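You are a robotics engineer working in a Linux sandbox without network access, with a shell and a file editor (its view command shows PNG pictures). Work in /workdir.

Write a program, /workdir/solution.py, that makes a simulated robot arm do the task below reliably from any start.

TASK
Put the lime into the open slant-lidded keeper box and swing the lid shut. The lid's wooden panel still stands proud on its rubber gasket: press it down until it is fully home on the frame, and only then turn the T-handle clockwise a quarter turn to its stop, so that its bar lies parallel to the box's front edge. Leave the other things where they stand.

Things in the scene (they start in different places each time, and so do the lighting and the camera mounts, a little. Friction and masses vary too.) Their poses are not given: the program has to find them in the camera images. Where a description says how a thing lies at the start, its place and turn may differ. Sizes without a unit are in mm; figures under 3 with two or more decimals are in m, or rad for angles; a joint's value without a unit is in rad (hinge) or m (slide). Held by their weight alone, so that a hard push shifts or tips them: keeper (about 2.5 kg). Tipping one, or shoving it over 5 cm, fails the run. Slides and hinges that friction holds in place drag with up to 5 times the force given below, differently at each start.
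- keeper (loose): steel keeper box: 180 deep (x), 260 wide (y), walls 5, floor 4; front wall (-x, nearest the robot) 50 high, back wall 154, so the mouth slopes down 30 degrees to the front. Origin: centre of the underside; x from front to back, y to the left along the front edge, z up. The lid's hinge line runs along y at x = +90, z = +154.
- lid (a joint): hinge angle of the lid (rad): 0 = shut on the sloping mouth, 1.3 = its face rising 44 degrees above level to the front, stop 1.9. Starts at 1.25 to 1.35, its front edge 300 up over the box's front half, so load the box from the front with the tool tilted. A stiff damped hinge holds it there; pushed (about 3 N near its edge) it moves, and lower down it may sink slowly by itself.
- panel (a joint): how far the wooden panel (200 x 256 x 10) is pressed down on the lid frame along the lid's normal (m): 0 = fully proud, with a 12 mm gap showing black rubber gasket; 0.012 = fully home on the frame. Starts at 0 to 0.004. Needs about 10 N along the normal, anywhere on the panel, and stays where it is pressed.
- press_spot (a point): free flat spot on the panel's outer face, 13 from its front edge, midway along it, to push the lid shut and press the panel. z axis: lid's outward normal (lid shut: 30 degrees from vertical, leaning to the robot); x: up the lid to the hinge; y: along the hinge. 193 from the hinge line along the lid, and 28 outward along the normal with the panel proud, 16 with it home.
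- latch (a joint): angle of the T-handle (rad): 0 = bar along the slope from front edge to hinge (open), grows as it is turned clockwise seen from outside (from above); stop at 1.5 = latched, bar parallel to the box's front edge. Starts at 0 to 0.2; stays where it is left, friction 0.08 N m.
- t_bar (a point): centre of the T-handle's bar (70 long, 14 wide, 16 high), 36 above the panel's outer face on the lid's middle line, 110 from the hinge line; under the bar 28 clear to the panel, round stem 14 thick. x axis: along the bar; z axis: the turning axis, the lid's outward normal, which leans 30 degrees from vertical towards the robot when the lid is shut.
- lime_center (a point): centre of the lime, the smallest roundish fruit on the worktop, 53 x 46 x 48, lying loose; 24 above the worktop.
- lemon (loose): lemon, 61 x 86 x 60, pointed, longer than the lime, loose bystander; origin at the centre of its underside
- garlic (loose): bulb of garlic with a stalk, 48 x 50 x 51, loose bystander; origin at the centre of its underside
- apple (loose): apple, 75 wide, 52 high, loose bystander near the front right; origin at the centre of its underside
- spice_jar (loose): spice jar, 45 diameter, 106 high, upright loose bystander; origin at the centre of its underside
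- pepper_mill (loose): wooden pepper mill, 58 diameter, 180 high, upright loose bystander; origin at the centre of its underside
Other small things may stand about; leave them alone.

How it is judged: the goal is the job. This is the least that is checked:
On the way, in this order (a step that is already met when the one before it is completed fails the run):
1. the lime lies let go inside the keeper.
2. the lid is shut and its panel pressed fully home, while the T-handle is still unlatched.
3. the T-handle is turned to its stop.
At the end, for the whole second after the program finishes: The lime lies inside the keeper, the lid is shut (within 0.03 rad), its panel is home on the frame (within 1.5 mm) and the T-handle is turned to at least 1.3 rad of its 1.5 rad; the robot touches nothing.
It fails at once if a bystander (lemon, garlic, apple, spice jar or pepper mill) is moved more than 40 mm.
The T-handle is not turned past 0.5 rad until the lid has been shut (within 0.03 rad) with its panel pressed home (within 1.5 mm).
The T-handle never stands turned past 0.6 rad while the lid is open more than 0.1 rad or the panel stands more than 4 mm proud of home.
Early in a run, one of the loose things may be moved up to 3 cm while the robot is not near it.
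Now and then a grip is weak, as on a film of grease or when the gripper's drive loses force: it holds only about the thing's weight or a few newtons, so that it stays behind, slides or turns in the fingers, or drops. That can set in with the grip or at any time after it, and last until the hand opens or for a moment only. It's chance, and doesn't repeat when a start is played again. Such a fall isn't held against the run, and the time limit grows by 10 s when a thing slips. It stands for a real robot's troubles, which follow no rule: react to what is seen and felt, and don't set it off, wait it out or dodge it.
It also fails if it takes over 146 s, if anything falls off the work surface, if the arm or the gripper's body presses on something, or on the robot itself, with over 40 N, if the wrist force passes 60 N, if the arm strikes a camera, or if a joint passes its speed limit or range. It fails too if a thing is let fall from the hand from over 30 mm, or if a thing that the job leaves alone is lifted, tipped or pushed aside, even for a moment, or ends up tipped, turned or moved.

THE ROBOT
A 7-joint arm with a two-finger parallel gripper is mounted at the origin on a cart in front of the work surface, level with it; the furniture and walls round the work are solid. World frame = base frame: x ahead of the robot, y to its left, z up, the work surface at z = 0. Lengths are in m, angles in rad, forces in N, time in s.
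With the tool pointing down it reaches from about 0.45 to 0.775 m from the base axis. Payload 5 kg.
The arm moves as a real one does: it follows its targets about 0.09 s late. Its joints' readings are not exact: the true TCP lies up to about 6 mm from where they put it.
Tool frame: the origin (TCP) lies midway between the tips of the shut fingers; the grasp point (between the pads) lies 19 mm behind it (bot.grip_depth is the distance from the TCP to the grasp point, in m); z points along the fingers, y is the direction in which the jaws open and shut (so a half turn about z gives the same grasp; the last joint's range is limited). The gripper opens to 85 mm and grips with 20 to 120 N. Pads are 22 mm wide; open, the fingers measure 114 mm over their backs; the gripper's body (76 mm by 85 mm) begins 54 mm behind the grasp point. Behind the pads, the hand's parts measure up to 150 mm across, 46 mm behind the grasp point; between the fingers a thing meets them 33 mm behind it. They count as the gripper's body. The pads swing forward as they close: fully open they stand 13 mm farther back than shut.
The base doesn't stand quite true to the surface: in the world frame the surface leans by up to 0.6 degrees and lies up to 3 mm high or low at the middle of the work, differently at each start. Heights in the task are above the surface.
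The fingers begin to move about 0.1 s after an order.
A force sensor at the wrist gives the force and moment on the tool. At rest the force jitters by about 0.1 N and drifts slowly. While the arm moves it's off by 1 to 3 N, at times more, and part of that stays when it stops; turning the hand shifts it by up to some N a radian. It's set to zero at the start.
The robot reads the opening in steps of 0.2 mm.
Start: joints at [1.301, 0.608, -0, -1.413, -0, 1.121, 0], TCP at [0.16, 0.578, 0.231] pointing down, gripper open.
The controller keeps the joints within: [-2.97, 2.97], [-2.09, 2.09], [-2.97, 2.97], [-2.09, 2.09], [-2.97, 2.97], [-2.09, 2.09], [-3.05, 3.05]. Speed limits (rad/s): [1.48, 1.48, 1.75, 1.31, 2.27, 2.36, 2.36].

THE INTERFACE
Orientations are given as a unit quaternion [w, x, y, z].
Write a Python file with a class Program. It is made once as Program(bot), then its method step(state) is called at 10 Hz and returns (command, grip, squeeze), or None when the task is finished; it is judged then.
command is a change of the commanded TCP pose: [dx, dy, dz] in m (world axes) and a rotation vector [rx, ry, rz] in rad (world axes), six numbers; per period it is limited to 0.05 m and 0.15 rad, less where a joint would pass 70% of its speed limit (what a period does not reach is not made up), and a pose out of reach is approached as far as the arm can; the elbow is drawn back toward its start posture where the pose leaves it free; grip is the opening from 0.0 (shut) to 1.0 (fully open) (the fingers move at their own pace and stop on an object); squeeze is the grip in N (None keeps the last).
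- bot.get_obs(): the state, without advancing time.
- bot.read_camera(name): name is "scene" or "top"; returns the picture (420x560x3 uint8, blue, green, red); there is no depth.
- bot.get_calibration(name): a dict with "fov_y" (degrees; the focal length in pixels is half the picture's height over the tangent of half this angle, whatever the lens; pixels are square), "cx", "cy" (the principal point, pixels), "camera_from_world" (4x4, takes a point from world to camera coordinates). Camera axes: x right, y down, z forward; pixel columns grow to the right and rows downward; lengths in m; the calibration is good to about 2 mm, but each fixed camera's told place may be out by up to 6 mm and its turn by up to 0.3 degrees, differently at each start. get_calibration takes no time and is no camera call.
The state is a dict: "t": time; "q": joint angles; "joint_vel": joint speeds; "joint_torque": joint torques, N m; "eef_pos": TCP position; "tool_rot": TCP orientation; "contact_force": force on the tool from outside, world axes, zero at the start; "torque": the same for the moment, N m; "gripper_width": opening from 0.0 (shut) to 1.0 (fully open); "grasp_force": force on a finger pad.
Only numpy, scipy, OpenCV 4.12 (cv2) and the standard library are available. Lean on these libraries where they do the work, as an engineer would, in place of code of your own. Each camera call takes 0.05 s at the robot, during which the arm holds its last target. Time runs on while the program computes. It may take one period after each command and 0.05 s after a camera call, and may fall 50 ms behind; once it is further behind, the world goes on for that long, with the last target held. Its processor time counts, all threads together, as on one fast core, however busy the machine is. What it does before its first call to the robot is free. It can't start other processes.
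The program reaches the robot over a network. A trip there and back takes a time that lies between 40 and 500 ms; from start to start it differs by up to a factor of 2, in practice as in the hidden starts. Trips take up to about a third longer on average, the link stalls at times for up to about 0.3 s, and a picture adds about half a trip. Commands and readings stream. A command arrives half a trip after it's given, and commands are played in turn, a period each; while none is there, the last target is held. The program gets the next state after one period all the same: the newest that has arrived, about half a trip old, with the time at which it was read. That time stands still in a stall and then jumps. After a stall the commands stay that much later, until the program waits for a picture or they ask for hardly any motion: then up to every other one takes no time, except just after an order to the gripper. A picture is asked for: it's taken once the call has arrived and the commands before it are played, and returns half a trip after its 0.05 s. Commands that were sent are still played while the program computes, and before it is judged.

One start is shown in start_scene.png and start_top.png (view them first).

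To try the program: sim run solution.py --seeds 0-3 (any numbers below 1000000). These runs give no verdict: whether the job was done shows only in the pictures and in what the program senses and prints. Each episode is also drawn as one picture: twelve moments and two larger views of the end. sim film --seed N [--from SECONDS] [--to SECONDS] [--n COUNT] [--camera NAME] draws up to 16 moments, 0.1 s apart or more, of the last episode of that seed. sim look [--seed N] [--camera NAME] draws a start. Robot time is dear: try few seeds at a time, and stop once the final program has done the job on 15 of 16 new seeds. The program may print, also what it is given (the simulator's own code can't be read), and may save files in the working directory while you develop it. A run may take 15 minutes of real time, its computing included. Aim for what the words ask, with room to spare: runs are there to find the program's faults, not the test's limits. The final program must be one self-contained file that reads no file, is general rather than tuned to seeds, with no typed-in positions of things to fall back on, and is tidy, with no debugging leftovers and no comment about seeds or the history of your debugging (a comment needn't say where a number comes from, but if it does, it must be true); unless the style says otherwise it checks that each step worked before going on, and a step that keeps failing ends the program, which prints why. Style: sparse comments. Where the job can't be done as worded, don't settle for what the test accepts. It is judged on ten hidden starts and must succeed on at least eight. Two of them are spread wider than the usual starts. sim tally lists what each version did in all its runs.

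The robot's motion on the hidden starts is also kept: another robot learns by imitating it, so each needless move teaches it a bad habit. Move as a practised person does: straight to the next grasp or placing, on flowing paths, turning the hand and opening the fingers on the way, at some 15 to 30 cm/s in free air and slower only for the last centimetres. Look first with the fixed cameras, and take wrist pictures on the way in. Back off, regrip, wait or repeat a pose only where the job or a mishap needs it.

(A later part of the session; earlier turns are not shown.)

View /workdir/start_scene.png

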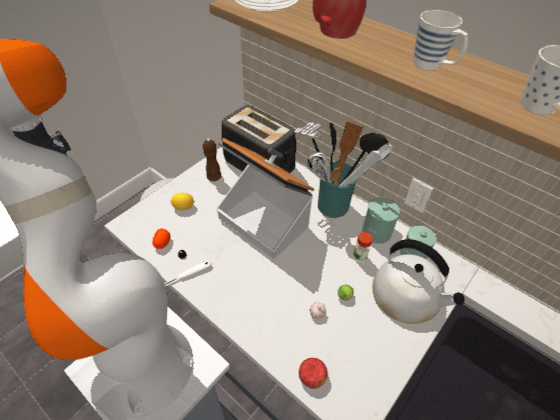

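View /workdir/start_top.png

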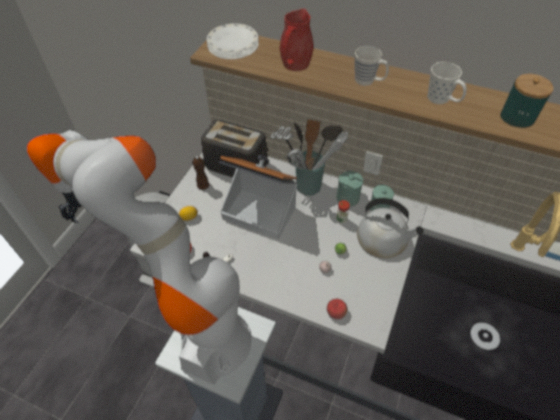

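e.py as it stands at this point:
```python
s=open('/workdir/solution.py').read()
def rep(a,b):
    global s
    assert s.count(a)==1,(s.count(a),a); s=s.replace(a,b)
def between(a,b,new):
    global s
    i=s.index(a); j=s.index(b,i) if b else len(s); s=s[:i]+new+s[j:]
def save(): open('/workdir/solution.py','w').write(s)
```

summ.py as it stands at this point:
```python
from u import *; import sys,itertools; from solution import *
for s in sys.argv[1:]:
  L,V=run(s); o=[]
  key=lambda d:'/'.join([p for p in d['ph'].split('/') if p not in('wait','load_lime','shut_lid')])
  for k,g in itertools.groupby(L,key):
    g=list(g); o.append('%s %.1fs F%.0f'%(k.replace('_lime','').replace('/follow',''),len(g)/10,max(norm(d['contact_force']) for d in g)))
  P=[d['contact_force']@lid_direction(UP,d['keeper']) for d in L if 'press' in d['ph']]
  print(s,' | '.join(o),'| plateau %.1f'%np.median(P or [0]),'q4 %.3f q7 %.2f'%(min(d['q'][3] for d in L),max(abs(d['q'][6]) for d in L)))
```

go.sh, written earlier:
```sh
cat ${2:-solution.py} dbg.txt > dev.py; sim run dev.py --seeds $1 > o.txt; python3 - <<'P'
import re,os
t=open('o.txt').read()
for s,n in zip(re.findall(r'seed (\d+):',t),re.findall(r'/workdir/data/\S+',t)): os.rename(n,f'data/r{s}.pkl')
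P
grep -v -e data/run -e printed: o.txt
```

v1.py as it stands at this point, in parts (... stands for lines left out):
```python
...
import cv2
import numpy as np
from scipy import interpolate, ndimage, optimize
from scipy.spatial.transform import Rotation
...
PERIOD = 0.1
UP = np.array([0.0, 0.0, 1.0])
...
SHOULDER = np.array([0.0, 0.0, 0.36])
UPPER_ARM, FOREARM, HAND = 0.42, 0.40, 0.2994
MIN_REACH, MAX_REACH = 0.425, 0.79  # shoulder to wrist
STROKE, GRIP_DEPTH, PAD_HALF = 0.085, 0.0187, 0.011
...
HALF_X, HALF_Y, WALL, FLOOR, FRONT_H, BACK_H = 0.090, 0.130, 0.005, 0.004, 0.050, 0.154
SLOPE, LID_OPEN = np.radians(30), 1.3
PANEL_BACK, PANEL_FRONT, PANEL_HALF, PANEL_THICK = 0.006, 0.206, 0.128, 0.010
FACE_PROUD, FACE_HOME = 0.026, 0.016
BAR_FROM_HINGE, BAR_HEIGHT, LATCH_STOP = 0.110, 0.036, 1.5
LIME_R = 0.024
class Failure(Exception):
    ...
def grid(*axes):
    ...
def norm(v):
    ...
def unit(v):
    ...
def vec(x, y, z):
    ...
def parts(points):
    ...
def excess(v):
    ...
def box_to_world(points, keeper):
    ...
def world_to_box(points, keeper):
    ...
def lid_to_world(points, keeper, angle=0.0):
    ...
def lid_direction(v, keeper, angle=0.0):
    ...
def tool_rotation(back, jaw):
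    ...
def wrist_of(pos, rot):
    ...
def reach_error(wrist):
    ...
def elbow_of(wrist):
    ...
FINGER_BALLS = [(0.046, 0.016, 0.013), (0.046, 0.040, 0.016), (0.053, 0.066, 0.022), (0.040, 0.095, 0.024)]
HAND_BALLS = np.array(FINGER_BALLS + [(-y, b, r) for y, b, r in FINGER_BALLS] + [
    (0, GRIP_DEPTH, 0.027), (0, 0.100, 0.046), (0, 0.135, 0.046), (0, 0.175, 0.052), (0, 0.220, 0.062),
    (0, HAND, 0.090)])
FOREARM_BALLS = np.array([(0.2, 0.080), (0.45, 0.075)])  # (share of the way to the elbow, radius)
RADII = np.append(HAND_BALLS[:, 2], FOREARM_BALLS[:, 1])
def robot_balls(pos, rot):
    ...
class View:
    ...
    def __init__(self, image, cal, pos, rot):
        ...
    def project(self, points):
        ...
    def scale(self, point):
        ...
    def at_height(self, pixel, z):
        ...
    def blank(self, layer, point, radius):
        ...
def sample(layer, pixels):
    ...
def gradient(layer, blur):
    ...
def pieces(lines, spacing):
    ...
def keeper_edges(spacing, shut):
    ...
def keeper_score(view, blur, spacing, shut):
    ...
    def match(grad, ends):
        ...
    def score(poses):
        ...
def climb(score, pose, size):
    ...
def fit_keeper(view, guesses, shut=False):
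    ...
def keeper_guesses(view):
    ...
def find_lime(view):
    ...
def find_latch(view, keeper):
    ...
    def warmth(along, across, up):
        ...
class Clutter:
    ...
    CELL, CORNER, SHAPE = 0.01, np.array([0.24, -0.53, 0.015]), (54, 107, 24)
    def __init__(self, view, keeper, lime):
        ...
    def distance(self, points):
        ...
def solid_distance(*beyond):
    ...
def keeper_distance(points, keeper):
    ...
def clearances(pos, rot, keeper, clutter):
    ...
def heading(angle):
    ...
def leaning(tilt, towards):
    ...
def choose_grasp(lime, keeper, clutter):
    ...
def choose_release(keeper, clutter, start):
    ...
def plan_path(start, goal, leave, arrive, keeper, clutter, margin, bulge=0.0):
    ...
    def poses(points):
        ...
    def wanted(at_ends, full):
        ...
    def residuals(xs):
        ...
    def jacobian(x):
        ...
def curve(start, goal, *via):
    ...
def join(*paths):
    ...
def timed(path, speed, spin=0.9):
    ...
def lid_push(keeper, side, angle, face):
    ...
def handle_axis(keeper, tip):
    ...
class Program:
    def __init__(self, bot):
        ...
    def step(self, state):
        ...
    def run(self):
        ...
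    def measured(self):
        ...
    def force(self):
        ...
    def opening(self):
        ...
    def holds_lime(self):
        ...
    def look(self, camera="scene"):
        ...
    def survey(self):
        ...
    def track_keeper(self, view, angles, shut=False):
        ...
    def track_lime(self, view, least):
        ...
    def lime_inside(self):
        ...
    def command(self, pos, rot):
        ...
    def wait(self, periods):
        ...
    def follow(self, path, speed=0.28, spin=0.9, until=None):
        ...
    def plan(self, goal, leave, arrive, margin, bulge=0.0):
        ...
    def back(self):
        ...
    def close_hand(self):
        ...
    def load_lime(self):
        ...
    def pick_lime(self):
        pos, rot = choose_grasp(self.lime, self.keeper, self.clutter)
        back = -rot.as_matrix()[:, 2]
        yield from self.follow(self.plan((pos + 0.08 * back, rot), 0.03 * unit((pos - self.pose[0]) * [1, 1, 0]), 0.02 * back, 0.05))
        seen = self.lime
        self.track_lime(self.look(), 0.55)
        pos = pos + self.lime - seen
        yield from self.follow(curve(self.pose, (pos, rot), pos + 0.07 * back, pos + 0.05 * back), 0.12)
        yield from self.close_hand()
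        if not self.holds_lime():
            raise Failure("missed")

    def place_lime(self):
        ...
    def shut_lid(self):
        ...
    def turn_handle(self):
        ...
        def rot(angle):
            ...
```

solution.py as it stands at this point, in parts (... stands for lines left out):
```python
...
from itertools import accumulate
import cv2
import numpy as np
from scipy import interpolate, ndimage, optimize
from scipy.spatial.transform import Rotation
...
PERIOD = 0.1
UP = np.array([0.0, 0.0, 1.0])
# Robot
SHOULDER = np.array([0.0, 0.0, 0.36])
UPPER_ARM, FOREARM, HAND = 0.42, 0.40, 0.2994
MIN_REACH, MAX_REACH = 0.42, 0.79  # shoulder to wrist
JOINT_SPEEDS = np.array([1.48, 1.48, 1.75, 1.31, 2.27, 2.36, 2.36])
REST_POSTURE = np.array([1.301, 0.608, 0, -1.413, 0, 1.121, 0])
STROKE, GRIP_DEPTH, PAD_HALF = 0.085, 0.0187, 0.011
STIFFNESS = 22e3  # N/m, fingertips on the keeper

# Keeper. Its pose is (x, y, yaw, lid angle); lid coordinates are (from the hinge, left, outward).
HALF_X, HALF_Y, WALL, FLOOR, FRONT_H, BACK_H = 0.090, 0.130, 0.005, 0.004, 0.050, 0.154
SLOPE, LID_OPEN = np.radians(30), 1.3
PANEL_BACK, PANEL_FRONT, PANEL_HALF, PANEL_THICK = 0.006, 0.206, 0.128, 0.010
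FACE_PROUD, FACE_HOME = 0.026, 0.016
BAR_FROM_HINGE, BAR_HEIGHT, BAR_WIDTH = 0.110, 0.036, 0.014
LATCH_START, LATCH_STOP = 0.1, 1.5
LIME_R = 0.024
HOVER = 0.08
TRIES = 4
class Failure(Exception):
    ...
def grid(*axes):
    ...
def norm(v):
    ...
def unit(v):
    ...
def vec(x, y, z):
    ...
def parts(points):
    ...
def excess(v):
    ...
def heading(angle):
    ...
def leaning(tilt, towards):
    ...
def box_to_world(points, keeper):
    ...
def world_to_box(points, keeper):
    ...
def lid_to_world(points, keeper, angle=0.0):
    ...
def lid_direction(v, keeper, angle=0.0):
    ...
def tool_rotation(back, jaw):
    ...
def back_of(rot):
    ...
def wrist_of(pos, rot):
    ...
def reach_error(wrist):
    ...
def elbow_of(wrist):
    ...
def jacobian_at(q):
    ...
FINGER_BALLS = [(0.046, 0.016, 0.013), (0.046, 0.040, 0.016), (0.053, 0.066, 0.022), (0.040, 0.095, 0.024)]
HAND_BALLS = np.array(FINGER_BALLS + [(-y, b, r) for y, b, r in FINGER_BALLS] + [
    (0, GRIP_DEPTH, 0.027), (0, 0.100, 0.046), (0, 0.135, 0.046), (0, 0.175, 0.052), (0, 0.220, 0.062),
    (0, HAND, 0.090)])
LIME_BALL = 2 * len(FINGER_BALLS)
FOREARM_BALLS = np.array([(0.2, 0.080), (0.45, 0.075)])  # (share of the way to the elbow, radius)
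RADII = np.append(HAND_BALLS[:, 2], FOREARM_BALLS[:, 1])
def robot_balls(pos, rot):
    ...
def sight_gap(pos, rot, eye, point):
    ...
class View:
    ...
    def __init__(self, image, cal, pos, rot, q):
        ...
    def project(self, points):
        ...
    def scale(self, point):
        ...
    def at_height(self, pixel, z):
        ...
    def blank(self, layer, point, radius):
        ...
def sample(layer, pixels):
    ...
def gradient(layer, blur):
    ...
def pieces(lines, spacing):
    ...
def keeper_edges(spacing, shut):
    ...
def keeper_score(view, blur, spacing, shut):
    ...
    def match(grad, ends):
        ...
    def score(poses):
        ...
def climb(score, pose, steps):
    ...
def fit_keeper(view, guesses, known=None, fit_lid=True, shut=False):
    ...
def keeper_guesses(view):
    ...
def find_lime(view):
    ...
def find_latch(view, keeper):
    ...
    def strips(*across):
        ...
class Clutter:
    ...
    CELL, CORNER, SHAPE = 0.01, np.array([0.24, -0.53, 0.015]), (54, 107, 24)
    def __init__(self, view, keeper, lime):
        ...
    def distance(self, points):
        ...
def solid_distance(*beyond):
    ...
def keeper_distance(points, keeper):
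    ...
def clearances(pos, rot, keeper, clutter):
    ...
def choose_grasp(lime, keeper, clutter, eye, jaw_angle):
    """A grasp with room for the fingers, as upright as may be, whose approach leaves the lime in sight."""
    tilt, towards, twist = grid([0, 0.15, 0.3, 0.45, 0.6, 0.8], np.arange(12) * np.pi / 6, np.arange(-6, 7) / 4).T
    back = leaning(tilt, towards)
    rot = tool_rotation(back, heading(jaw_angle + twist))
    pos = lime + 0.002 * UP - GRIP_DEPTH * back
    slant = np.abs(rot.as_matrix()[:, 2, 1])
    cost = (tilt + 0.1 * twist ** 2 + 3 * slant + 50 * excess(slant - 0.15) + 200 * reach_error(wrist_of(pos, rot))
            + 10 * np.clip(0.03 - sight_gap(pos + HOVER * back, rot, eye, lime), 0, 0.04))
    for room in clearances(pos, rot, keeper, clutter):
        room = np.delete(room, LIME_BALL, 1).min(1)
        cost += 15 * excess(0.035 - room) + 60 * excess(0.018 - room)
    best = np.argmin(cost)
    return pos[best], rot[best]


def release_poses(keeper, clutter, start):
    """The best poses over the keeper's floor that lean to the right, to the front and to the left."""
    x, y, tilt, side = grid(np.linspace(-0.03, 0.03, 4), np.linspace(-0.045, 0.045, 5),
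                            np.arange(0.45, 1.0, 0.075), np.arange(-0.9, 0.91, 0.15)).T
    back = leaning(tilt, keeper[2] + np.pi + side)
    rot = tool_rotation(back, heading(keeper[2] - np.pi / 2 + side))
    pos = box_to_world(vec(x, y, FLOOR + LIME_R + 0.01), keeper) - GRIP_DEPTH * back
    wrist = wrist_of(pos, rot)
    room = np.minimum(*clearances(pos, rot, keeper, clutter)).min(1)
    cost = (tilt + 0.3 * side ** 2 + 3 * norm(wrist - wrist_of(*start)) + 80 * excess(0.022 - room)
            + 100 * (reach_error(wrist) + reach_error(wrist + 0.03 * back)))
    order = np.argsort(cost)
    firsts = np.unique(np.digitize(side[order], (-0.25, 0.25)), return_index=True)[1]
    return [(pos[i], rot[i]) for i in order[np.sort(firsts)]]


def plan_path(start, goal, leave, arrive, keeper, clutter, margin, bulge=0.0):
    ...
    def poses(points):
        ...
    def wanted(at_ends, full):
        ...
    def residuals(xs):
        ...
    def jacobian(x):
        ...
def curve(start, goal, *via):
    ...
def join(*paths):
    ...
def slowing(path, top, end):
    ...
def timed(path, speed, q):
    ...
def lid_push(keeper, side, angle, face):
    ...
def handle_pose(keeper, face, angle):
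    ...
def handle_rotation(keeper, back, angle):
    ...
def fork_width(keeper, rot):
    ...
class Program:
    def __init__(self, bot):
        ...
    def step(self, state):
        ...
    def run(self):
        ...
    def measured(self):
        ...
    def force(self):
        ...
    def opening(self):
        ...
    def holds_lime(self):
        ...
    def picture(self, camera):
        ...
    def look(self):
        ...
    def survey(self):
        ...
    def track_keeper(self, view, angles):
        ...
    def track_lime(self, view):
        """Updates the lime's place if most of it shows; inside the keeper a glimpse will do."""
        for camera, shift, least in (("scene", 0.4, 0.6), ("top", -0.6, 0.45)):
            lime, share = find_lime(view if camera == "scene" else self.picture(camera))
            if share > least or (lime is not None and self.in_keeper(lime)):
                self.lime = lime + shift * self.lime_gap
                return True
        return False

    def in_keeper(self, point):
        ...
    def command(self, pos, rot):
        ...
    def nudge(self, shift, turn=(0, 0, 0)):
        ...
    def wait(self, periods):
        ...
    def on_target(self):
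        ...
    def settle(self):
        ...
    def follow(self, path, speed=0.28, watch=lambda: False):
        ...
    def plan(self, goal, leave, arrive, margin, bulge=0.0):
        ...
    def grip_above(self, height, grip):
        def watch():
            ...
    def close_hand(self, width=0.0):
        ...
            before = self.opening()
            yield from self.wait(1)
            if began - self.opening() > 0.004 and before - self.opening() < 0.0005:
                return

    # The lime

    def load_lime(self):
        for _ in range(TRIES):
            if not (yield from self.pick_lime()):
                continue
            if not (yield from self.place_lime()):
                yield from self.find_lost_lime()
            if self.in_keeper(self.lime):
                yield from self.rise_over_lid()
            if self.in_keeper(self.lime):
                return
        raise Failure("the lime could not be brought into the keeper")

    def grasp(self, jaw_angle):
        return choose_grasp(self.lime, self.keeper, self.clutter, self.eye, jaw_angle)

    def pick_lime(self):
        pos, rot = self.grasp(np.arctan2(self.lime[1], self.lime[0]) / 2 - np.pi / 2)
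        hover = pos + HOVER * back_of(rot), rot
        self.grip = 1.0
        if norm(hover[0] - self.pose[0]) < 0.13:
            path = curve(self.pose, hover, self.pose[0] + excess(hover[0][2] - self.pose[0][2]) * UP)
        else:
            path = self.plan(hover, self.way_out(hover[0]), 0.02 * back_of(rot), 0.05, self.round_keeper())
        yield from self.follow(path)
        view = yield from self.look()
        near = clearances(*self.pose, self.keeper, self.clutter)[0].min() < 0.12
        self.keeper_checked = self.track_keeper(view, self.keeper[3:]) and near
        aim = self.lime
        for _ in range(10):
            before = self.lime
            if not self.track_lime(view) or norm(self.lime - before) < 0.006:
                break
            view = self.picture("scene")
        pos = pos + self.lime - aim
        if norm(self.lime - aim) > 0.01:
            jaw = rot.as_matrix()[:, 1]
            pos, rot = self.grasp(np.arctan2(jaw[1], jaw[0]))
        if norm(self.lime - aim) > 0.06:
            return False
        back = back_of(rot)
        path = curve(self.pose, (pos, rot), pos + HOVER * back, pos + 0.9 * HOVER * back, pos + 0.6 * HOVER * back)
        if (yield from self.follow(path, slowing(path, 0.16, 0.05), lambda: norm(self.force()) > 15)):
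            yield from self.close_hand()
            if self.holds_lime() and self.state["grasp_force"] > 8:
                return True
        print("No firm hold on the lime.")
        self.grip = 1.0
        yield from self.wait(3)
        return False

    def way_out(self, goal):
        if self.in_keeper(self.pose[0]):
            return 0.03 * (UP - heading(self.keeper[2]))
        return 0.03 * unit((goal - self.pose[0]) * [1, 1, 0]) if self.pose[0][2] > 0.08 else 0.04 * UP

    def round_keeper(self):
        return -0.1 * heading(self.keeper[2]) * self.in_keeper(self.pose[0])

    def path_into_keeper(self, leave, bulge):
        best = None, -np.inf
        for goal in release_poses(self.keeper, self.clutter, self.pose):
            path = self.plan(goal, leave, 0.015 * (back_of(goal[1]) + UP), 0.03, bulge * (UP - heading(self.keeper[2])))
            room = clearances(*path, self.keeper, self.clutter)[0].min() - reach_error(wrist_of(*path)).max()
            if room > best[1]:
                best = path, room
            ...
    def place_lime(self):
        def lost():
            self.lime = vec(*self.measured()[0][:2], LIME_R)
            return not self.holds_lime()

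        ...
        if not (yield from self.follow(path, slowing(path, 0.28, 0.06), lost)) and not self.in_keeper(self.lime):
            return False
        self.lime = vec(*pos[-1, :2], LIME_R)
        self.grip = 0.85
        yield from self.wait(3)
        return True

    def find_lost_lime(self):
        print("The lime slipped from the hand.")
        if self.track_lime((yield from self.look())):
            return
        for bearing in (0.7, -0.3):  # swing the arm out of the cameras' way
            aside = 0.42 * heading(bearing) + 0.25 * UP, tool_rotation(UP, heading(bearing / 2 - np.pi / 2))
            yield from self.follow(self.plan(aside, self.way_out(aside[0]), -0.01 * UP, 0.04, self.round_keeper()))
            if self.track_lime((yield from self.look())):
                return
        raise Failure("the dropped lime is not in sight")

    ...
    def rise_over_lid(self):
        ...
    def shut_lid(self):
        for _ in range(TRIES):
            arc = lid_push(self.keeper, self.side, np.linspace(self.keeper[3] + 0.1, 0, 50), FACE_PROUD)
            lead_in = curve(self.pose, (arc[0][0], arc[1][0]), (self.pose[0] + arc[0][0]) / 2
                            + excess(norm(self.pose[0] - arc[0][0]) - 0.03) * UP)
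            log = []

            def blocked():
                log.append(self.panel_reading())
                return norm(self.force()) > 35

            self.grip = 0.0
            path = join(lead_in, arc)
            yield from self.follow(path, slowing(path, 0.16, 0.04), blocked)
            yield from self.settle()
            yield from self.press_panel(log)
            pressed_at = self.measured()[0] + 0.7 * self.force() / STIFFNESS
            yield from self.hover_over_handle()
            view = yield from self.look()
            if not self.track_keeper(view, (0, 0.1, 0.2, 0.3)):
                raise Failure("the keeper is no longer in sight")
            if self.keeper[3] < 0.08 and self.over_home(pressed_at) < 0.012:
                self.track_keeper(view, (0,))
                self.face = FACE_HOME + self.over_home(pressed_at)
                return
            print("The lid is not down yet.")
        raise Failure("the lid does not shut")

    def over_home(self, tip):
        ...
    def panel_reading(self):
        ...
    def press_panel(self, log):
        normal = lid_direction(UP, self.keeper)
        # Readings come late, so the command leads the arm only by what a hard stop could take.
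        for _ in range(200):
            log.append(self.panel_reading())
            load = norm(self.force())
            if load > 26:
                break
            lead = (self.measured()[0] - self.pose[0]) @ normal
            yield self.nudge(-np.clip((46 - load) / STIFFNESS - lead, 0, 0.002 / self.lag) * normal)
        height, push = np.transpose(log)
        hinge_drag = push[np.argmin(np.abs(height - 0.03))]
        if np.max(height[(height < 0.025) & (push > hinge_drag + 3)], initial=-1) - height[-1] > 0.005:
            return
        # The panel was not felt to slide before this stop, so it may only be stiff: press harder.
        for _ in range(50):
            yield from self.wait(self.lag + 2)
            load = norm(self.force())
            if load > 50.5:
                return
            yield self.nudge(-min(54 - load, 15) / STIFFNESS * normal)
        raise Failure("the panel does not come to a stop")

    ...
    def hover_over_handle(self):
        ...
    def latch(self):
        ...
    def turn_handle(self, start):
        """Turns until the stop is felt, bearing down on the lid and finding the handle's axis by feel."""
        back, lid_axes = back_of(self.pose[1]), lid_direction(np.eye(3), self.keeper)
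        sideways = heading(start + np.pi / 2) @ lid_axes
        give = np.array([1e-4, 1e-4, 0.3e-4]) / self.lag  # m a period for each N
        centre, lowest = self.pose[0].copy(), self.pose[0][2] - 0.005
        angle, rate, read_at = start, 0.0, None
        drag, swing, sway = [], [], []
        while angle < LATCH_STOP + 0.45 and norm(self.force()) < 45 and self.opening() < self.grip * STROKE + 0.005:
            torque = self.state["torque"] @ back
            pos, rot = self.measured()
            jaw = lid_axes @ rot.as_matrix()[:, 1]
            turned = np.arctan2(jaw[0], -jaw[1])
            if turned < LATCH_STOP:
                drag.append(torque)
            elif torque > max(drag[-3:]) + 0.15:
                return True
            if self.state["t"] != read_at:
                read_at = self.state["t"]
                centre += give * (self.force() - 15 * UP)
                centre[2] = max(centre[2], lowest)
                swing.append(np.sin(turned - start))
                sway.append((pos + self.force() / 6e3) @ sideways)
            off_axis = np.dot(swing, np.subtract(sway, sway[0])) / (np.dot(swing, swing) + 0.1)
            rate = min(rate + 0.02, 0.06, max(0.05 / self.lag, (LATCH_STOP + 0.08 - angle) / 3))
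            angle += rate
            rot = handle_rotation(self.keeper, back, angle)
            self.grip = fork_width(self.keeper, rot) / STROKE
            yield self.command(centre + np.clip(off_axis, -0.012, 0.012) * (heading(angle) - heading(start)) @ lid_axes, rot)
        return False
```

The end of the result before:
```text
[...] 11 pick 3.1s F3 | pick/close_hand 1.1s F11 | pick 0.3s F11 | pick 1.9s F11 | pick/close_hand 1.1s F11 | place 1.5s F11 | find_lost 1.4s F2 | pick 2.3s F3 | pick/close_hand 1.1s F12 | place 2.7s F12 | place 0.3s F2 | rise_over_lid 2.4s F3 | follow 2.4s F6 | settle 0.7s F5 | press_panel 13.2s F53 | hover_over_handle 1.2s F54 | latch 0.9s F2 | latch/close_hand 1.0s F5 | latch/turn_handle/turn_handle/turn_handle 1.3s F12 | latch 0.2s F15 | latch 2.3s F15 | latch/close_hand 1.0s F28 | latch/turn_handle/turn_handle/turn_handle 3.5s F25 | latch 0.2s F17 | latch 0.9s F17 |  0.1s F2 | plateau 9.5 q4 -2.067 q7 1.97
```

```bash
cd /workdir; python3 - <<'E'
from e import *
rep("lime + 0.002 * UP","lime + 0.0045 * UP")
rep("FLOOR + LIME_R + 0.01)","FLOOR + LIME_R + 0.012)")
rep("np.linspace(self.keeper[3] + 0.1, 0, 50), FACE_PROUD)","np.linspace(self.keeper[3] + 0.1, 0.01, 50), FACE_PROUD)")
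rep("self.over_home(pressed_at) < 0.012","self.over_home(pressed_at) < 0.015")
rep("(46 - load) / STIFFNESS - lead, 0, 0.002 / self.lag","(50 - load) / STIFFNESS - lead, 0, 0.0024 / self.lag")
rep("if load > 26:","if load > 24:")
rep("TRIES = 4","TRIES = 5")
rep('''        for camera, shift, least in (("scene", 0.4, 0.6), ("top", -0.6, 0.45)):
            lime, share = find_lime(view if camera == "scene" else self.picture(camera))
            if share > least or (lime is not None and self.in_keeper(lime)):
                self.lime = lime + shift * self.lime_gap
                return True
        return False
''','''        unmoved = False
        for camera, shift, least in (("scene", 0.4, 0.6), ("top", -0.6, 0.45)):
            lime, share = find_lime(view if camera == "scene" else self.picture(camera))
            if lime is None:
                continue
            lime = lime + shift * self.lime_gap
            if share > least or self.in_keeper(lime):
                self.lime = lime
                return True
            unmoved = unmoved or norm(lime - self.lime) < 0.012
        return unmoved
''')
between("    def load_lime","    def way_out",'''    def load_lime(self):
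        just_found = False
        for _ in range(TRIES):
            aim = self.lime
            grasp = self.grasp(np.arctan2(aim[1], aim[0]) / 2 - np.pi / 2)
            seen = (yield from self.hover_over_lime(*grasp)) or just_found
            just_found = False
            if seen and not self.in_keeper(self.lime):
                if norm(self.lime - aim) > 0.06 or not (yield from self.pick_lime(*grasp, self.lime - aim)):
                    continue
                seen = yield from self.place_lime()
            if not seen:
                yield from self.search_for_lime()
                just_found = True
            if self.in_keeper(self.lime):
                yield from self.rise_over_lid()
            if self.in_keeper(self.lime):
                return
        raise Failure("the lime could not be brought into the keeper")

    def grasp(self, jaw_angle):
        return choose_grasp(self.lime, self.keeper, self.clutter, self.eye, jaw_angle)

    def hover_over_lime(self, pos, rot):
        """Moves above the grasp and looks again; returns whether the lime was seen lying still."""
        hover = pos + HOVER * back_of(rot), rot
        self.grip = 1.0
        if norm(hover[0] - self.pose[0]) < 0.13:
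            path = curve(self.pose, hover, self.pose[0] + excess(hover[0][2] - self.pose[0][2]) * UP)
        else:
            path = self.plan(hover, self.way_out(hover[0]), 0.02 * back_of(rot), 0.05, self.round_keeper())
        yield from self.follow(path)
        view = yield from self.look()
        near = clearances(*self.pose, self.keeper, self.clutter)[0].min() < 0.12
        self.keeper_checked = self.track_keeper(view, self.keeper[3:]) and near
        for _ in range(12):
            before = self.lime
            if not self.track_lime(view):
                break
            if norm(self.lime - before) < 0.006:
                return True
            view = self.picture("scene")
        return False

    def pick_lime(self, pos, rot, moved):
        pos = pos + moved
        if norm(moved) > 0.01:
            jaw = rot.as_matrix()[:, 1]
            pos, rot = self.grasp(np.arctan2(jaw[1], jaw[0]))
        path = curve(self.pose, (pos, rot), *(pos + share * HOVER * back_of(rot) for share in (1, 0.9, 0.6)))
        if (yield from self.follow(path, slowing(path, 0.16, 0.05), lambda: norm(self.force()) > 15)):
            yield from self.close_hand()
            if self.holds_lime() and self.state["grasp_force"] > 8:
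                return True
        print("No firm hold on the lime.")
        self.grip = 1.0
        yield from self.wait(3)
        return False

''')
rep('''            return not self.holds_lime()
''','''            if not self.holds_lime():
                print("The lime slipped from the hand.")
            return not self.holds_lime()
''')
rep('''    def find_lost_lime(self):
        print("The lime slipped from the hand.")
''','''    def search_for_lime(self):
''')
rep('''            yield self.command(centre + np.clip(off_axis, -0.012, 0.012) * (heading(angle) - heading(start)) @ lid_axes, rot)
''','''            orbit = np.clip(off_axis, -0.012, 0.012) * (heading(angle) - heading(start)) @ lid_axes
            yield self.command(centre + orbit, rot)
''')
rep("STIFFNESS = 22e3  # N/m, fingertips on the keeper","STIFFNESS, SIDE_STIFFNESS = 22e3, 6e3  # N/m at the fingertips")
rep("self.force() / 6e3","self.force() / SIDE_STIFFNESS")
save()
E
sed -n '/^class Program/,$p' solution.py; awk 'length>120' solution.py
```

```bash
cd /workdir; bash go.sh 12-19; python3 summ.py 12 13 14 15 16 17 18 19
```

```text
class Program:
    def __init__(self, bot):
        self.bot = bot
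        self.grip, self.squeeze = 1.0, 20.0
        self.force_zero = np.zeros(3)
        self.job = self.run()

    def step(self, state):
        self.state = state
        try:
            return next(self.job), self.grip, self.squeeze
        except Failure as failure:
            print(f"Stopped: {failure}.")
        except StopIteration:
            print("Done: lime inside, lid shut, panel home, T-handle turned.")
        return None

    def run(self):
        self.pose = self.measured()
        self.survey()
        yield from self.load_lime()
        yield from self.shut_lid()
        yield from self.latch()

    # Sensing

    def measured(self):
        return np.array(self.state["eef_pos"]), Rotation.from_quat(self.state["tool_rot"], scalar_first=True)

    def force(self):
        return self.state["contact_force"] - self.force_zero

    def opening(self):
        return self.state["gripper_width"] * STROKE

    def holds_lime(self):
        return 0.03 < self.opening() < 0.06

    def picture(self, camera):
        image = self.bot.read_camera(camera)
        self.state = self.bot.get_obs()
        return View(image, self.bot.get_calibration(camera), *self.measured(), self.state["q"])

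    def look(self):
        """A scene picture from a pose in free air, where the force reading is zeroed too."""
        view = self.picture("scene")
        if not self.on_target():
            yield from self.settle()
        self.force_zero = np.array(self.state["contact_force"])
        return view

    def survey(self):
        began = self.state["t"]
        scene, top = self.picture("scene"), self.picture("top")
        trip = (self.state["t"] - began) / 3
        self.lag = int(np.clip(np.ceil(trip / PERIOD), 2, 7)) + 2  # periods from an order to its reading
        self.eye = scene.eye
        guesses = keeper_guesses(scene)
        keeper, score = fit_keeper(scene, guesses) if len(guesses) else (None, 0)
        if score < 0.25:
            raise Failure("the open keeper is not in sight")
        # Each camera's calibration is a little off, so readings are shifted to a point between the two.
        other, score = fit_keeper(top, keeper[None])
        gap = vec(*(other - keeper)[:2], 0)
        if score < 0.25 or norm(gap) > 0.025:
            gap = np.zeros(3)
        self.keeper_shift = np.append(0.4 * gap, 0)
        self.keeper = keeper + self.keeper_shift
        (lime, _), (other, share) = find_lime(scene), find_lime(top)
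        if lime is None and other is None:
            raise Failure("the lime is not in sight")
        if lime is None:
            lime = other - gap
        elif share > 0.5 and norm(other - lime) < 0.02:
            gap = other - lime
        self.lime_gap = gap
        self.lime = lime + 0.4 * gap
        self.clutter = Clutter(scene, keeper, lime)

    def track_keeper(self, view, angles):
        """Updates the keeper's pose if enough of it shows. The lid is fitted if several angles are given."""
        known = np.append((self.keeper - self.keeper_shift)[:3], np.clip(self.keeper[3], min(angles), max(angles)))
        shifts = np.arange(-0.032, 0.033, 0.008)
        guesses = grid(shifts, shifts, (-0.08, 0, 0.08), angles) + np.append(known[:3], 0)
        keeper, score = fit_keeper(view, guesses, known, fit_lid=len(angles) > 1, shut=min(angles) == 0)
        if score > 0.17:
            self.keeper = keeper + self.keeper_shift
        return score > 0.17

    def track_lime(self, view):
        """Updates the lime's place if most of it shows; inside the keeper a glimpse will do."""
        unmoved = False
        for camera, shift, least in (("scene", 0.4, 0.6), ("top", -0.6, 0.45)):
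            lime, share = find_lime(view if camera == "scene" else self.picture(camera))
            if lime is None:
                continue
            lime = lime + shift * self.lime_gap
            if share > least or self.in_keeper(lime):
                self.lime = lime
                return True
            unmoved = unmoved or norm(lime - self.lime) < 0.012
        return unmoved

    def in_keeper(self, point):
        x, y, _ = world_to_box(point, self.keeper)
        return abs(x) < HALF_X and abs(y) < HALF_Y

    # Moving

    def command(self, pos, rot):
        change = np.append(pos - self.pose[0], (rot * self.pose[1].inv()).as_rotvec())
        self.pose = pos, rot
        return change

    def nudge(self, shift, turn=(0, 0, 0)):
        return self.command(self.pose[0] + shift, Rotation.from_rotvec(turn) * self.pose[1])

    def wait(self, periods):
        end = self.state["t"] + (periods - 0.5) * PERIOD
        while periods > 0 or self.state["t"] < end:
            periods -= 1
            yield np.zeros(6)

    def on_target(self):
        pos, rot = self.measured()
        return norm(pos - self.pose[0]) < 0.0015 and (rot * self.pose[1].inv()).magnitude() < 0.012

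    def settle(self):
        """Lets the arm come to rest, and counts further commands from where it really is."""
        still = 0
        for _ in range(30):
            before = self.measured()[0]
            yield from self.wait(1)
            still = still + 1 if norm(self.measured()[0] - before) < 0.0003 else 0
            if still >= (1 if self.on_target() else self.lag):
                break
        self.pose = self.measured()

    def follow(self, path, speed=0.28, watch=lambda: False):
        """Plays a path, calling `watch` each period; if that returns true, brakes and returns False."""
        change = np.zeros(6)
        for pose in timed(path, speed, self.state["q"]):
            if watch():
                for share in (0.5, 0.2):
                    yield self.nudge(share * change[:3], share * change[3:])
                return False
            change = self.command(*pose)
            yield change
        return True

    def plan(self, goal, leave, arrive, margin, bulge=0.0):
        return plan_path(self.pose, goal, leave, arrive, self.keeper, self.clutter, margin, bulge)

    def grip_above(self, height, grip):
        def watch():
            if self.pose[0][2] > height:
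                self.grip = grip
        return watch

    def close_hand(self, width=0.0):
        self.grip = width / STROKE
        began = self.opening()
        for _ in range(25):
            before = self.opening()
            yield from self.wait(1)
            if began - self.opening() > 0.004 and before - self.opening() < 0.0005:
                return

    # The lime

    def load_lime(self):
        just_found = False
        for _ in range(TRIES):
            aim = self.lime
            grasp = self.grasp(np.arctan2(aim[1], aim[0]) / 2 - np.pi / 2)
            seen = (yield from self.hover_over_lime(*grasp)) or just_found
            just_found = False
            if seen and not self.in_keeper(self.lime):
                if norm(self.lime - aim) > 0.06 or not (yield from self.pick_lime(*grasp, self.lime - aim)):
                    continue
                seen = yield from self.place_lime()
            if not seen:
                yield from self.search_for_lime()
                just_found = True
            if self.in_keeper(self.lime):
                yield from self.rise_over_lid()
            if self.in_keeper(self.lime):
                return
        raise Failure("the lime could not be brought into the keeper")

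    def grasp(self, jaw_angle):
        return choose_grasp(self.lime, self.keeper, self.clutter, self.eye, jaw_angle)

    def hover_over_lime(self, pos, rot):
        """Moves above the grasp and looks again; returns whether the lime was seen lying still."""
        hover = pos + HOVER * back_of(rot), rot
        self.grip = 1.0
        if norm(hover[0] - self.pose[0]) < 0.13:
            path = curve(self.pose, hover, self.pose[0] + excess(hover[0][2] - self.pose[0][2]) * UP)
        else:
            path = self.plan(hover, self.way_out(hover[0]), 0.02 * back_of(rot), 0.05, self.round_keeper())
        yield from self.follow(path)
        view = yield from self.look()
        near = clearances(*self.pose, self.keeper, self.clutter)[0].min() < 0.12
        self.keeper_checked = self.track_keeper(view, self.keeper[3:]) and near
        for _ in range(12):
            before = self.lime
            if not self.track_lime(view):
                break
            if norm(self.lime - before) < 0.006:
                return True
            view = self.picture("scene")
        return False

    def pick_lime(self, pos, rot, moved):
        pos = pos + moved
        if norm(moved) > 0.01:
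            jaw = rot.as_matrix()[:, 1]
            pos, rot = self.grasp(np.arctan2(jaw[1], jaw[0]))
        path = curve(self.pose, (pos, rot), *(pos + share * HOVER * back_of(rot) for share in (1, 0.9, 0.6)))
        if (yield from self.follow(path, slowing(path, 0.16, 0.05), lambda: norm(self.force()) > 15)):
            yield from self.close_hand()
            if self.holds_lime() and self.state["grasp_force"] > 8:
                return True
        print("No firm hold on the lime.")
        self.grip = 1.0
        yield from self.wait(3)
        return False

    def way_out(self, goal):
        if self.in_keeper(self.pose[0]):
            return 0.03 * (UP - heading(self.keeper[2]))
        return 0.03 * unit((goal - self.pose[0]) * [1, 1, 0]) if self.pose[0][2] > 0.08 else 0.04 * UP

    def round_keeper(self):
        return -0.1 * heading(self.keeper[2]) * self.in_keeper(self.pose[0])

    def path_into_keeper(self, leave, bulge):
        best = None, -np.inf
        for goal in release_poses(self.keeper, self.clutter, self.pose):
            path = self.plan(goal, leave, 0.015 * (back_of(goal[1]) + UP), 0.03, bulge * (UP - heading(self.keeper[2])))
            room = clearances(*path, self.keeper, self.clutter)[0].min() - reach_error(wrist_of(*path)).max()
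            if room > best[1]:
                best = path, room
            if room > 0.015:
                break
        return best[0]

    def place_lime(self):
        def lost():
            self.lime = vec(*self.measured()[0][:2], LIME_R)
            if not self.holds_lime():
                print("The lime slipped from the hand.")
            return not self.holds_lime()

        pos, rot = self.path_into_keeper(0.05 * back_of(self.pose[1]), 0.07)
        if not self.keeper_checked:
            # The keeper may have been moved: glance at it from close by, where the arm does not hide it.
            outline = box_to_world(keeper_edges(0.06, False)[0][::2], self.keeper)
            shown = np.mean([sight_gap(pos, rot, self.eye, p) > 0 for p in outline], 0)
            clear = np.minimum.accumulate(clearances(pos, rot, self.keeper, self.clutter)[0].min(1)) > 0.04
            stop = 20 + np.argmax((clear * (shown + np.linspace(0, 0.5, len(pos))))[20:-10])
            if not (yield from self.follow((pos[:stop + 1], rot[:stop + 1]), watch=lost)):
                return False
            before = self.keeper
            self.track_keeper((yield from self.look()), self.keeper[3:])
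            pos, rot = pos[stop:], rot[stop:]
            if norm((self.keeper - before)[:3] * [1, 1, HALF_Y]) > 0.005:
                pos, rot = self.path_into_keeper(0.015 * unit(pos[1] - pos[0]), 0.04)
        path = pos, rot
        if not (yield from self.follow(path, slowing(path, 0.28, 0.06), lost)) and not self.in_keeper(self.lime):
            return False
        self.lime = vec(*pos[-1, :2], LIME_R)
        self.grip = 0.85
        yield from self.wait(3)
        return True

    def search_for_lime(self):
        if self.track_lime((yield from self.look())):
            return
        for bearing in (0.7, -0.3):  # swing the arm out of the cameras' way
            aside = 0.42 * heading(bearing) + 0.25 * UP, tool_rotation(UP, heading(bearing / 2 - np.pi / 2))
            yield from self.follow(self.plan(aside, self.way_out(aside[0]), -0.01 * UP, 0.04, self.round_keeper()))
            if self.track_lime((yield from self.look())):
                return
        raise Failure("the dropped lime is not in sight")

    # The lid

    def rise_over_lid(self):
        self.side = np.copysign(1, world_to_box(wrist_of(*self.pose), self.keeper)[1])
        goal = lid_push(self.keeper, self.side, self.keeper[3] + 0.15, FACE_PROUD)
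        front = -heading(self.keeper[2])
        path = self.plan(goal, 0.02 * (back_of(self.pose[1]) + UP), 0.02 * front + 0.01 * UP, 0.03, 0.13 * front)
        yield from self.follow(path, watch=self.grip_above(0.1, 0.0))
        view = yield from self.look()
        if not self.track_keeper(view, self.keeper[3] + np.arange(-0.3, 0.41, 0.1)):
            raise Failure("the keeper is no longer in sight")
        self.track_lime(view)

    def shut_lid(self):
        for _ in range(TRIES):
            arc = lid_push(self.keeper, self.side, np.linspace(self.keeper[3] + 0.1, 0.01, 50), FACE_PROUD)
            lead_in = curve(self.pose, (arc[0][0], arc[1][0]), (self.pose[0] + arc[0][0]) / 2
                            + excess(norm(self.pose[0] - arc[0][0]) - 0.03) * UP)
            log = []

            def blocked():
                log.append(self.panel_reading())
                return norm(self.force()) > 35

            self.grip = 0.0
            path = join(lead_in, arc)
            yield from self.follow(path, slowing(path, 0.16, 0.04), blocked)
            yield from self.settle()
            yield from self.press_panel(log)
            pressed_at = self.measured()[0] + 0.7 * self.force() / STIFFNESS
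            yield from self.hover_over_handle()
            view = yield from self.look()
            if not self.track_keeper(view, (0, 0.1, 0.2, 0.3)):
                raise Failure("the keeper is no longer in sight")
            if self.keeper[3] < 0.08 and self.over_home(pressed_at) < 0.015:
                self.track_keeper(view, (0,))
                self.face = FACE_HOME + self.over_home(pressed_at)
                return
            print("The lid is not down yet.")
        raise Failure("the lid does not shut")

    def over_home(self, tip):
        """How far the fingertips are from where they would be, by the cameras, with the panel home."""
        return (tip - lid_push(self.keeper, 0, 0.0, FACE_HOME)[0]) @ lid_direction(UP, self.keeper)

    def panel_reading(self):
        return self.over_home(self.measured()[0]), self.force() @ lid_direction(UP, self.keeper)

    def press_panel(self, log):
        normal = lid_direction(UP, self.keeper)
        # Readings come late, so the command leads the arm only by what a hard stop could take.
        for _ in range(200):
            log.append(self.panel_reading())
            load = norm(self.force())
            if load > 24:
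                break
            lead = (self.measured()[0] - self.pose[0]) @ normal
            yield self.nudge(-np.clip((50 - load) / STIFFNESS - lead, 0, 0.0024 / self.lag) * normal)
        height, push = np.transpose(log)
        hinge_drag = push[np.argmin(np.abs(height - 0.03))]
        if np.max(height[(height < 0.025) & (push > hinge_drag + 3)], initial=-1) - height[-1] > 0.005:
            return
        # The panel was not felt to slide before this stop, so it may only be stiff: press harder.
        for _ in range(50):
            yield from self.wait(self.lag + 2)
            load = norm(self.force())
            if load > 50.5:
                return
            yield self.nudge(-min(54 - load, 15) / STIFFNESS * normal)
        raise Failure("the panel does not come to a stop")

    # The T-handle

    def hover_over_handle(self):
        tip, rot = handle_pose(self.keeper, FACE_HOME, LATCH_START)
        path = curve(self.pose, (tip + 0.018 * (back_of(rot) + UP), rot), self.pose[0] + 0.05 * (back_of(rot) + UP))
        yield from self.follow(path, 0.2, self.grip_above(self.pose[0][2] + 0.06, 0.55))

    def latch(self):
        angle = LATCH_START
        self.squeeze = 50.0
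        for _ in range(TRIES):
            tip, rot = handle_pose(self.keeper, self.face, angle)
            path = curve(self.pose, (tip, rot), tip + 0.016 * (back_of(rot) + UP))
            at_stop = False
            if (yield from self.follow(path, 0.1, lambda: norm(self.force()) > 15)):
                yield from self.close_hand(fork_width(self.keeper, rot))
                at_stop = yield from self.turn_handle(angle)
            self.grip = 0.55
            yield from self.wait(2)
            clear = self.pose[0] + 0.02 * back_of(rot)
            yield from self.follow(curve(self.pose, (clear + 0.08 * UP, self.pose[1]), clear), 0.2)
            view = yield from self.look()
            if not self.track_keeper(view, (0,)):
                raise Failure("the keeper no longer looks shut")
            angle = find_latch(view, self.keeper - self.keeper_shift)
            if at_stop and angle > LATCH_STOP - 0.3:
                return
            print("The T-handle is not at its stop yet.")
            angle = np.clip(angle, LATCH_START, LATCH_STOP - 0.25)
        raise Failure("the T-handle does not turn to its stop")

    def turn_handle(self, start):
        """Turns until the stop is felt, bearing down on the lid and finding the handle's axis by feel."""
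        back, lid_axes = back_of(self.pose[1]), lid_direction(np.eye(3), self.keeper)
        sideways = heading(start + np.pi / 2) @ lid_axes
        give = np.array([1e-4, 1e-4, 0.3e-4]) / self.lag  # m a period for each N
        centre, lowest = self.pose[0].copy(), self.pose[0][2] - 0.005
        angle, rate, read_at = start, 0.0, None
        drag, swing, sway = [], [], []
        while angle < LATCH_STOP + 0.45 and norm(self.force()) < 45 and self.opening() < self.grip * STROKE + 0.005:
            torque = self.state["torque"] @ back
            pos, rot = self.measured()
            jaw = lid_axes @ rot.as_matrix()[:, 1]
            turned = np.arctan2(jaw[0], -jaw[1])
            if turned < LATCH_STOP:
                drag.append(torque)
            elif torque > max(drag[-3:]) + 0.15:
                return True
            if self.state["t"] != read_at:
                read_at = self.state["t"]
                centre += give * (self.force() - 15 * UP)
                centre[2] = max(centre[2], lowest)
                swing.append(np.sin(turned - start))
                sway.append((pos + self.force() / SIDE_STIFFNESS) @ sideways)
            off_axis = np.dot(swing, np.subtract(sway, sway[0])) / (np.dot(swing, swing) + 0.1)
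            rate = min(rate + 0.02, 0.06, max(0.05 / self.lag, (LATCH_STOP + 0.08 - angle) / 3))
            angle += rate
            rot = handle_rotation(self.keeper, back, angle)
            self.grip = fork_width(self.keeper, rot) / STROKE
            orbit = np.clip(off_axis, -0.012, 0.012) * (heading(angle) - heading(start)) @ lid_axes
            yield self.command(centre + orbit, rot)
        return False
```

```text
seed 12: ran (33.16 s, 0.42 s of it while the program computed)
  peaks (forces smoothed over 0.04 s; joint_speed as a share of its limit): {'wrist_N': 40.1, 'joint_speed': 0.54}
      t 5.3 keeper False [0. 0. 0.] 1.274
      t 5.3 lime True [20.  8.] 0.9
      t 5.7 lime True [ 0. -0.] 0.92
      t 10.2 keeper True [ 0. -1. 13.] 1.274
      t 15.6 keeper True [-0. -0. -4.] 1.273
      t 16.2 lime True [-21.  14.] 0.0
      t 24.5 keeper True [  0.   0. -19.] -0.015
      t 24.5 keeper True [ 0. -0.  2.] 0.0
      t 30.1 turn True face err 1.4 [-0.3 -0.7 10.6] lag 5
      t 31.7 keeper True [  1.   2. -19.] 0.0
      latch 1.54
    Done: lime inside, lid shut, panel home, T-handle turned.
seed 13: ran (36.62 s, 0.53 s of it while the program computed)
  peaks (forces smoothed over 0.04 s; joint_speed as a share of its limit): {'wrist_N': 39.98, 'joint_speed': 0.54}
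      t 5.3 keeper True [  7. -25.   9.] 1.331
      t 5.3 lime True [0. 0.] 0.88
    The lime slipped from the hand.
      t 9.3 lime True [ 2. -5.] 0.89
      t 10.8 keeper True [ 0. -0. -2.] 1.331
      t 10.8 lime True [ 1. -0.] 0.9
      t 18.6 keeper True [ 3.  0. 16.] 1.326
      t 18.6 lime True [-35. -23.] 0.86
      t 28.0 keeper True [ 2.  0. -6.] -0.012
      t 28.0 keeper True [-0. -0.  1.] 0.0
      t 33.4 turn True face err 2.4 [-5.  -1.5 13.6] lag 6
      t 35.0 keeper True [  1.   5. -25.] 0.0
      latch 1.58
    Done: lime inside, lid shut, panel home, T-handle turned.
seed 14: ran (31.94 s, 0.67 s of it while the program computed)
  peaks (forces smoothed over 0.04 s; joint_speed as a share of its limit): {'wrist_N': 40.53, 'joint_speed': 0.54}
      t 5.8 keeper False [0. 0. 0.] 1.346
      t 5.8 lime True [-0.  1.] 0.91
      t 9.8 keeper False [0. 0. 0.] 1.346
      t 14.9 keeper True [-12.   6.   5.] 1.335
      t 14.9 lime True [-30. -10.] 0.45
      t 22.9 keeper True [-0. -1. -6.] 0.021
      t 22.9 keeper True [-1. -1.  4.] 0.0
      t 28.9 turn True face err 0.9 [-3.  -0.9 10.8] lag 5
      t 30.4 keeper True [  0.   9. -26.] 0.0
      latch 1.58
    Done: lime inside, lid shut, panel home, T-handle turned.
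seed 15: ran (33.96 s, 0.48 s of it while the program computed)
  peaks (forces smoothed over 0.04 s; joint_speed as a share of its limit): {'wrist_N': 31.7, 'joint_speed': 0.55}
      t 5.6 keeper True [ 0.  1. -9.] 1.299
      t 5.6 lime True [-15. -23.] 0.78
      t 6.1 lime True [-0.  0.] 0.77
      t 10.2 keeper True [-1. -2. 13.] 1.299
      t 16.3 keeper True [ 0.  1. -2.] 1.298
      t 16.3 lime True [-18.  17.] 0.82
      t 25.7 keeper True [3. 2. 6.] -0.032
      t 25.7 keeper True [-1. -3. -8.] 0.0
      t 30.9 turn True face err -1.2 [-3.2 -2.6 10.2] lag 5
      t 32.5 keeper True [  1.   3. -31.] 0.0
      latch 1.50
    Done: lime inside, lid shut, panel home, T-handle turned.
seed 16: ran (40.86 s, 0.62 s of it while the program computed)
  peaks (forces smoothed over 0.04 s; joint_speed as a share of its limit): {'wrist_N': 39.74, 'joint_speed': 0.56}
      t 5.8 keeper True [-5. -2. -6.] 1.35
      t 5.8 lime True [ 1. 29.] 0.89
      t 6.6 lime True [-0.  0.] 0.89
    The lime slipped from the hand.
      t 10.8 lime True [ 15. -10.] 0.87
      t 13.0 keeper True [  1.   1. -13.] 1.35
      t 13.0 lime True [-0.  0.] 0.87
      t 21.4 keeper True [ 8.  1. 22.] 1.33
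      t 21.4 lime True [-23.  23.] 0.87
      t 30.8 keeper True [-2. -1. -3.] -0.004
      t 30.8 keeper True [-0. -0.  0.] 0.0
      t 37.4 turn True face err 2.7 [-2.4 -0.2  7.6] lag 7
      t 39.3 keeper True [  1.   3. -33.] 0.0
      latch 1.54
    Done: lime inside, lid shut, panel home, T-handle turned.
seed 17: ran (30.65 s, 0.65 s of it while the program computed)
  peaks (forces smoothed over 0.04 s; joint_speed as a share of its limit): {'wrist_N': 37.81, 'joint_speed': 0.54}
      t 3.5 keeper True [0. 0. 0.] 1.284
      t 3.5 lime True [-0. -1.] 0.82
      t 8.0 keeper True [15. 16.  3.] 1.284
      t 12.8 keeper True [0. 0. 1.] 1.283
      t 12.8 lime True [-36.  -2.] 0.89
      t 22.1 keeper True [ 2. -1.  5.] -0.002
      t 22.1 keeper True [0. 0. 0.] 0.0
      t 27.4 turn True face err 3.1 [-5.  -3.   8.8] lag 6
      t 29.1 keeper True [  2.   6. -31.] 0.0
      latch 1.54
    Done: lime inside, lid shut, panel home, T-handle turned.
seed 18: ran (28.07 s, 0.53 s of it while the program computed)
  peaks (forces smoothed over 0.04 s; joint_speed as a share of its limit): {'wrist_N': 38.73, 'joint_speed': 0.54}
      t 4.0 keeper True [16. -1.  2.] 1.345
      t 4.0 lime True [-0.  0.] 0.78
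      t 11.3 keeper True [ 3. -0. -3.] 1.333
      t 11.3 lime True [-17.  14.] 0.76
      t 19.4 keeper True [-1. -2.  4.] 0.006
      t 19.4 keeper True [0. 0. 1.] 0.0
      t 24.8 turn True face err 4.5 [-5.3 -1.1 16. ] lag 6
      t 26.5 keeper True [  2.   3. -38.] 0.0
      latch 1.50
    Done: lime inside, lid shut, panel home, T-handle turned.
seed 19: ran (34.96 s, 0.53 s of it while the program computed)
  peaks (forces smoothed over 0.04 s; joint_speed as a share of its limit): {'wrist_N': 36.81, 'joint_speed': 0.58}
      t 5.6 keeper True [-30.   1. -12.] 1.344
      t 5.6 lime True [ 0. -0.] 0.87
      t 9.6 keeper True [ 1.  0. 16.] 1.344
      t 15.3 keeper True [ 1. -1. -2.] 1.34
      t 15.3 lime True [-28.  13.] 0.87
      t 25.3 keeper True [2. 1. 3.] -0.007
      t 25.3 keeper True [ 0. -0.  2.] 0.0
      t 31.7 turn True face err -0.8 [-3.9 -1.2 11.1] lag 6
      t 33.4 keeper True [  3.   5. -20.] 0.0
      latch 1.62
    Done: lime inside, lid shut, panel home, T-handle turned.
seed 12 drawn, picture: /workdir/pics/film_52_12.png
seed 13 drawn, picture: /workdir/pics/film_52_13.png
seed 14 drawn, picture: /workdir/pics/film_52_14.png
seed 15 drawn, picture: /workdir/pics/film_52_15.png
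seed 16 drawn, picture: /workdir/pics/film_52_16.png
seed 17 drawn, picture: /workdir/pics/film_52_17.png
seed 18 drawn, picture: /workdir/pics/film_52_18.png
seed 19 drawn, picture: /workdir/pics/film_52_19.png
8 run
12 hover_over 3.8s F4 | pick 1.4s F2 | pick/close_hand 0.8s F18 | place 4.1s F10 | place 0.3s F2 | rise_over_lid 2.3s F2 | follow 2.4s F8 | settle 0.4s F10 | press_panel 3.6s F21 | hover_over_handle 1.4s F40 | latch 0.8s F1 | latch/close_hand 0.8s F17 | latch/turn_handle/turn_handle 3.9s F12 | latch 0.2s F12 | latch 0.9s F14 |  0.1s F2 | plateau 9.7 q4 -2.069 q7 2.13
13 hover_over 3.5s F2 | pick 1.2s F2 | pick/close_hand 0.9s F14 | place 1.1s F10 | hover_over 0.9s F3 | pick 1.2s F3 | pick/close_hand 0.9s F17 | place 2.4s F11 | place 0.3s F1 | rise_over_lid 2.3s F3 | follow 2.4s F8 | settle 0.7s F11 | press_panel 4.2s F23 | hover_over_handle 1.4s F40 | latch 0.8s F1 | latch/close_hand 0.9s F3 | latch/turn_handle/turn_handle 3.5s F16 | latch 0.2s F14 | latch 0.9s F12 |  0.1s F1 | plateau 8.9 q4 -2.074 q7 1.81
14 hover_over 4.3s F3 | pick 1.2s F2 | pick/close_hand 0.8s F11 | place 3.6s F9 | place 0.3s F1 | rise_over_lid 2.2s F3 | follow 2.5s F9 | settle 0.4s F11 | press_panel 3.2s F21 | hover_over_handle 1.3s F41 | latch 0.8s F1 | latch/close_hand 0.8s F11 | latch/turn_handle/turn_handle 4.2s F10 | latch 0.2s F13 | latch 0.9s F15 |  0.1s F0 | plateau 9.2 q4 -2.069 q7 1.41
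15 hover_over 4.2s F2 | pick 1.3s F5 | pick/close_hand 1.0s F8 | place 4.2s F9 | place 0.3s F1 | rise_over_lid 2.3s F2 | follow 2.4s F5 | settle 0.4s F3 | press_panel 4.5s F22 | hover_over_handle 1.5s F32 | latch 0.8s F2 | latch/close_hand 0.8s F1 | latch/turn_handle/turn_handle 3.4s F12 | latch 0.2s F12 | latch 0.9s F12 |  0.1s F1 | plateau 9.5 q4 -2.068 q7 2.12
16 hover_over 3.5s F3 | pick 1.3s F2 | pick/close_hand 1.0s F15 | place 1.2s F10 | hover_over 1.3s F2 | pick 1.2s F2 | pick/close_hand 1.0s F14 | place 2.8s F10 | place 0.3s F2 | rise_over_lid 2.3s F2 | follow 2.4s F5 | settle 0.7s F11 | press_panel 4.1s F22 | hover_over_handle 1.3s F40 | latch 0.8s F2 | latch/close_hand 1.0s F14 | latch/turn_handle/turn_handle 4.6s F11 | latch 0.2s F8 | latch 0.9s F9 |  0.1s F2 | plateau 9.5 q4 -2.068 q7 1.78
17 hover_over 1.8s F5 | pick 1.2s F2 | pick/close_hand 0.9s F11 | place 3.2s F9 | place 0.3s F1 | rise_over_lid 2.2s F2 | follow 2.4s F6 | settle 0.6s F5 | press_panel 4.1s F22 | hover_over_handle 1.4s F38 | latch 0.8s F2 | latch/close_hand 0.8s F1 | latch/turn_handle/turn_handle 3.6s F12 | latch 0.2s F11 | latch 0.9s F9 |  0.1s F1 | plateau 9.4 q4 -2.071 q7 1.62
18 hover_over 2.0s F6 | pick 1.2s F2 | pick/close_hand 0.9s F13 | place 2.1s F13 | place 0.3s F2 | rise_over_lid 2.2s F2 | follow 2.4s F8 | settle 0.5s F13 | press_panel 3.0s F24 | hover_over_handle 1.5s F39 | latch 0.8s F2 | latch/close_hand 0.9s F3 | latch/turn_handle/turn_handle 3.6s F17 | latch 0.2s F17 | latch 0.9s F13 |  0.1s F1 | plateau 9.3 q4 -2.067 q7 2.04
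19 hover_over 3.6s F7 | pick 1.2s F2 | pick/close_hand 0.9s F18 | place 3.6s F13 | place 0.3s F2 | rise_over_lid 2.4s F2 | follow 2.4s F7 | settle 0.5s F4 | press_panel 5.1s F21 | hover_over_handle 1.3s F37 | latch 0.8s F1 | latch/close_hand 0.9s F9 | latch/turn_handle/turn_handle 4.5s F11 | latch 0.2s F12 | latch 0.9s F12 |  0.1s F1 | plateau 8.7 q4 -2.068 q7 2.24
```

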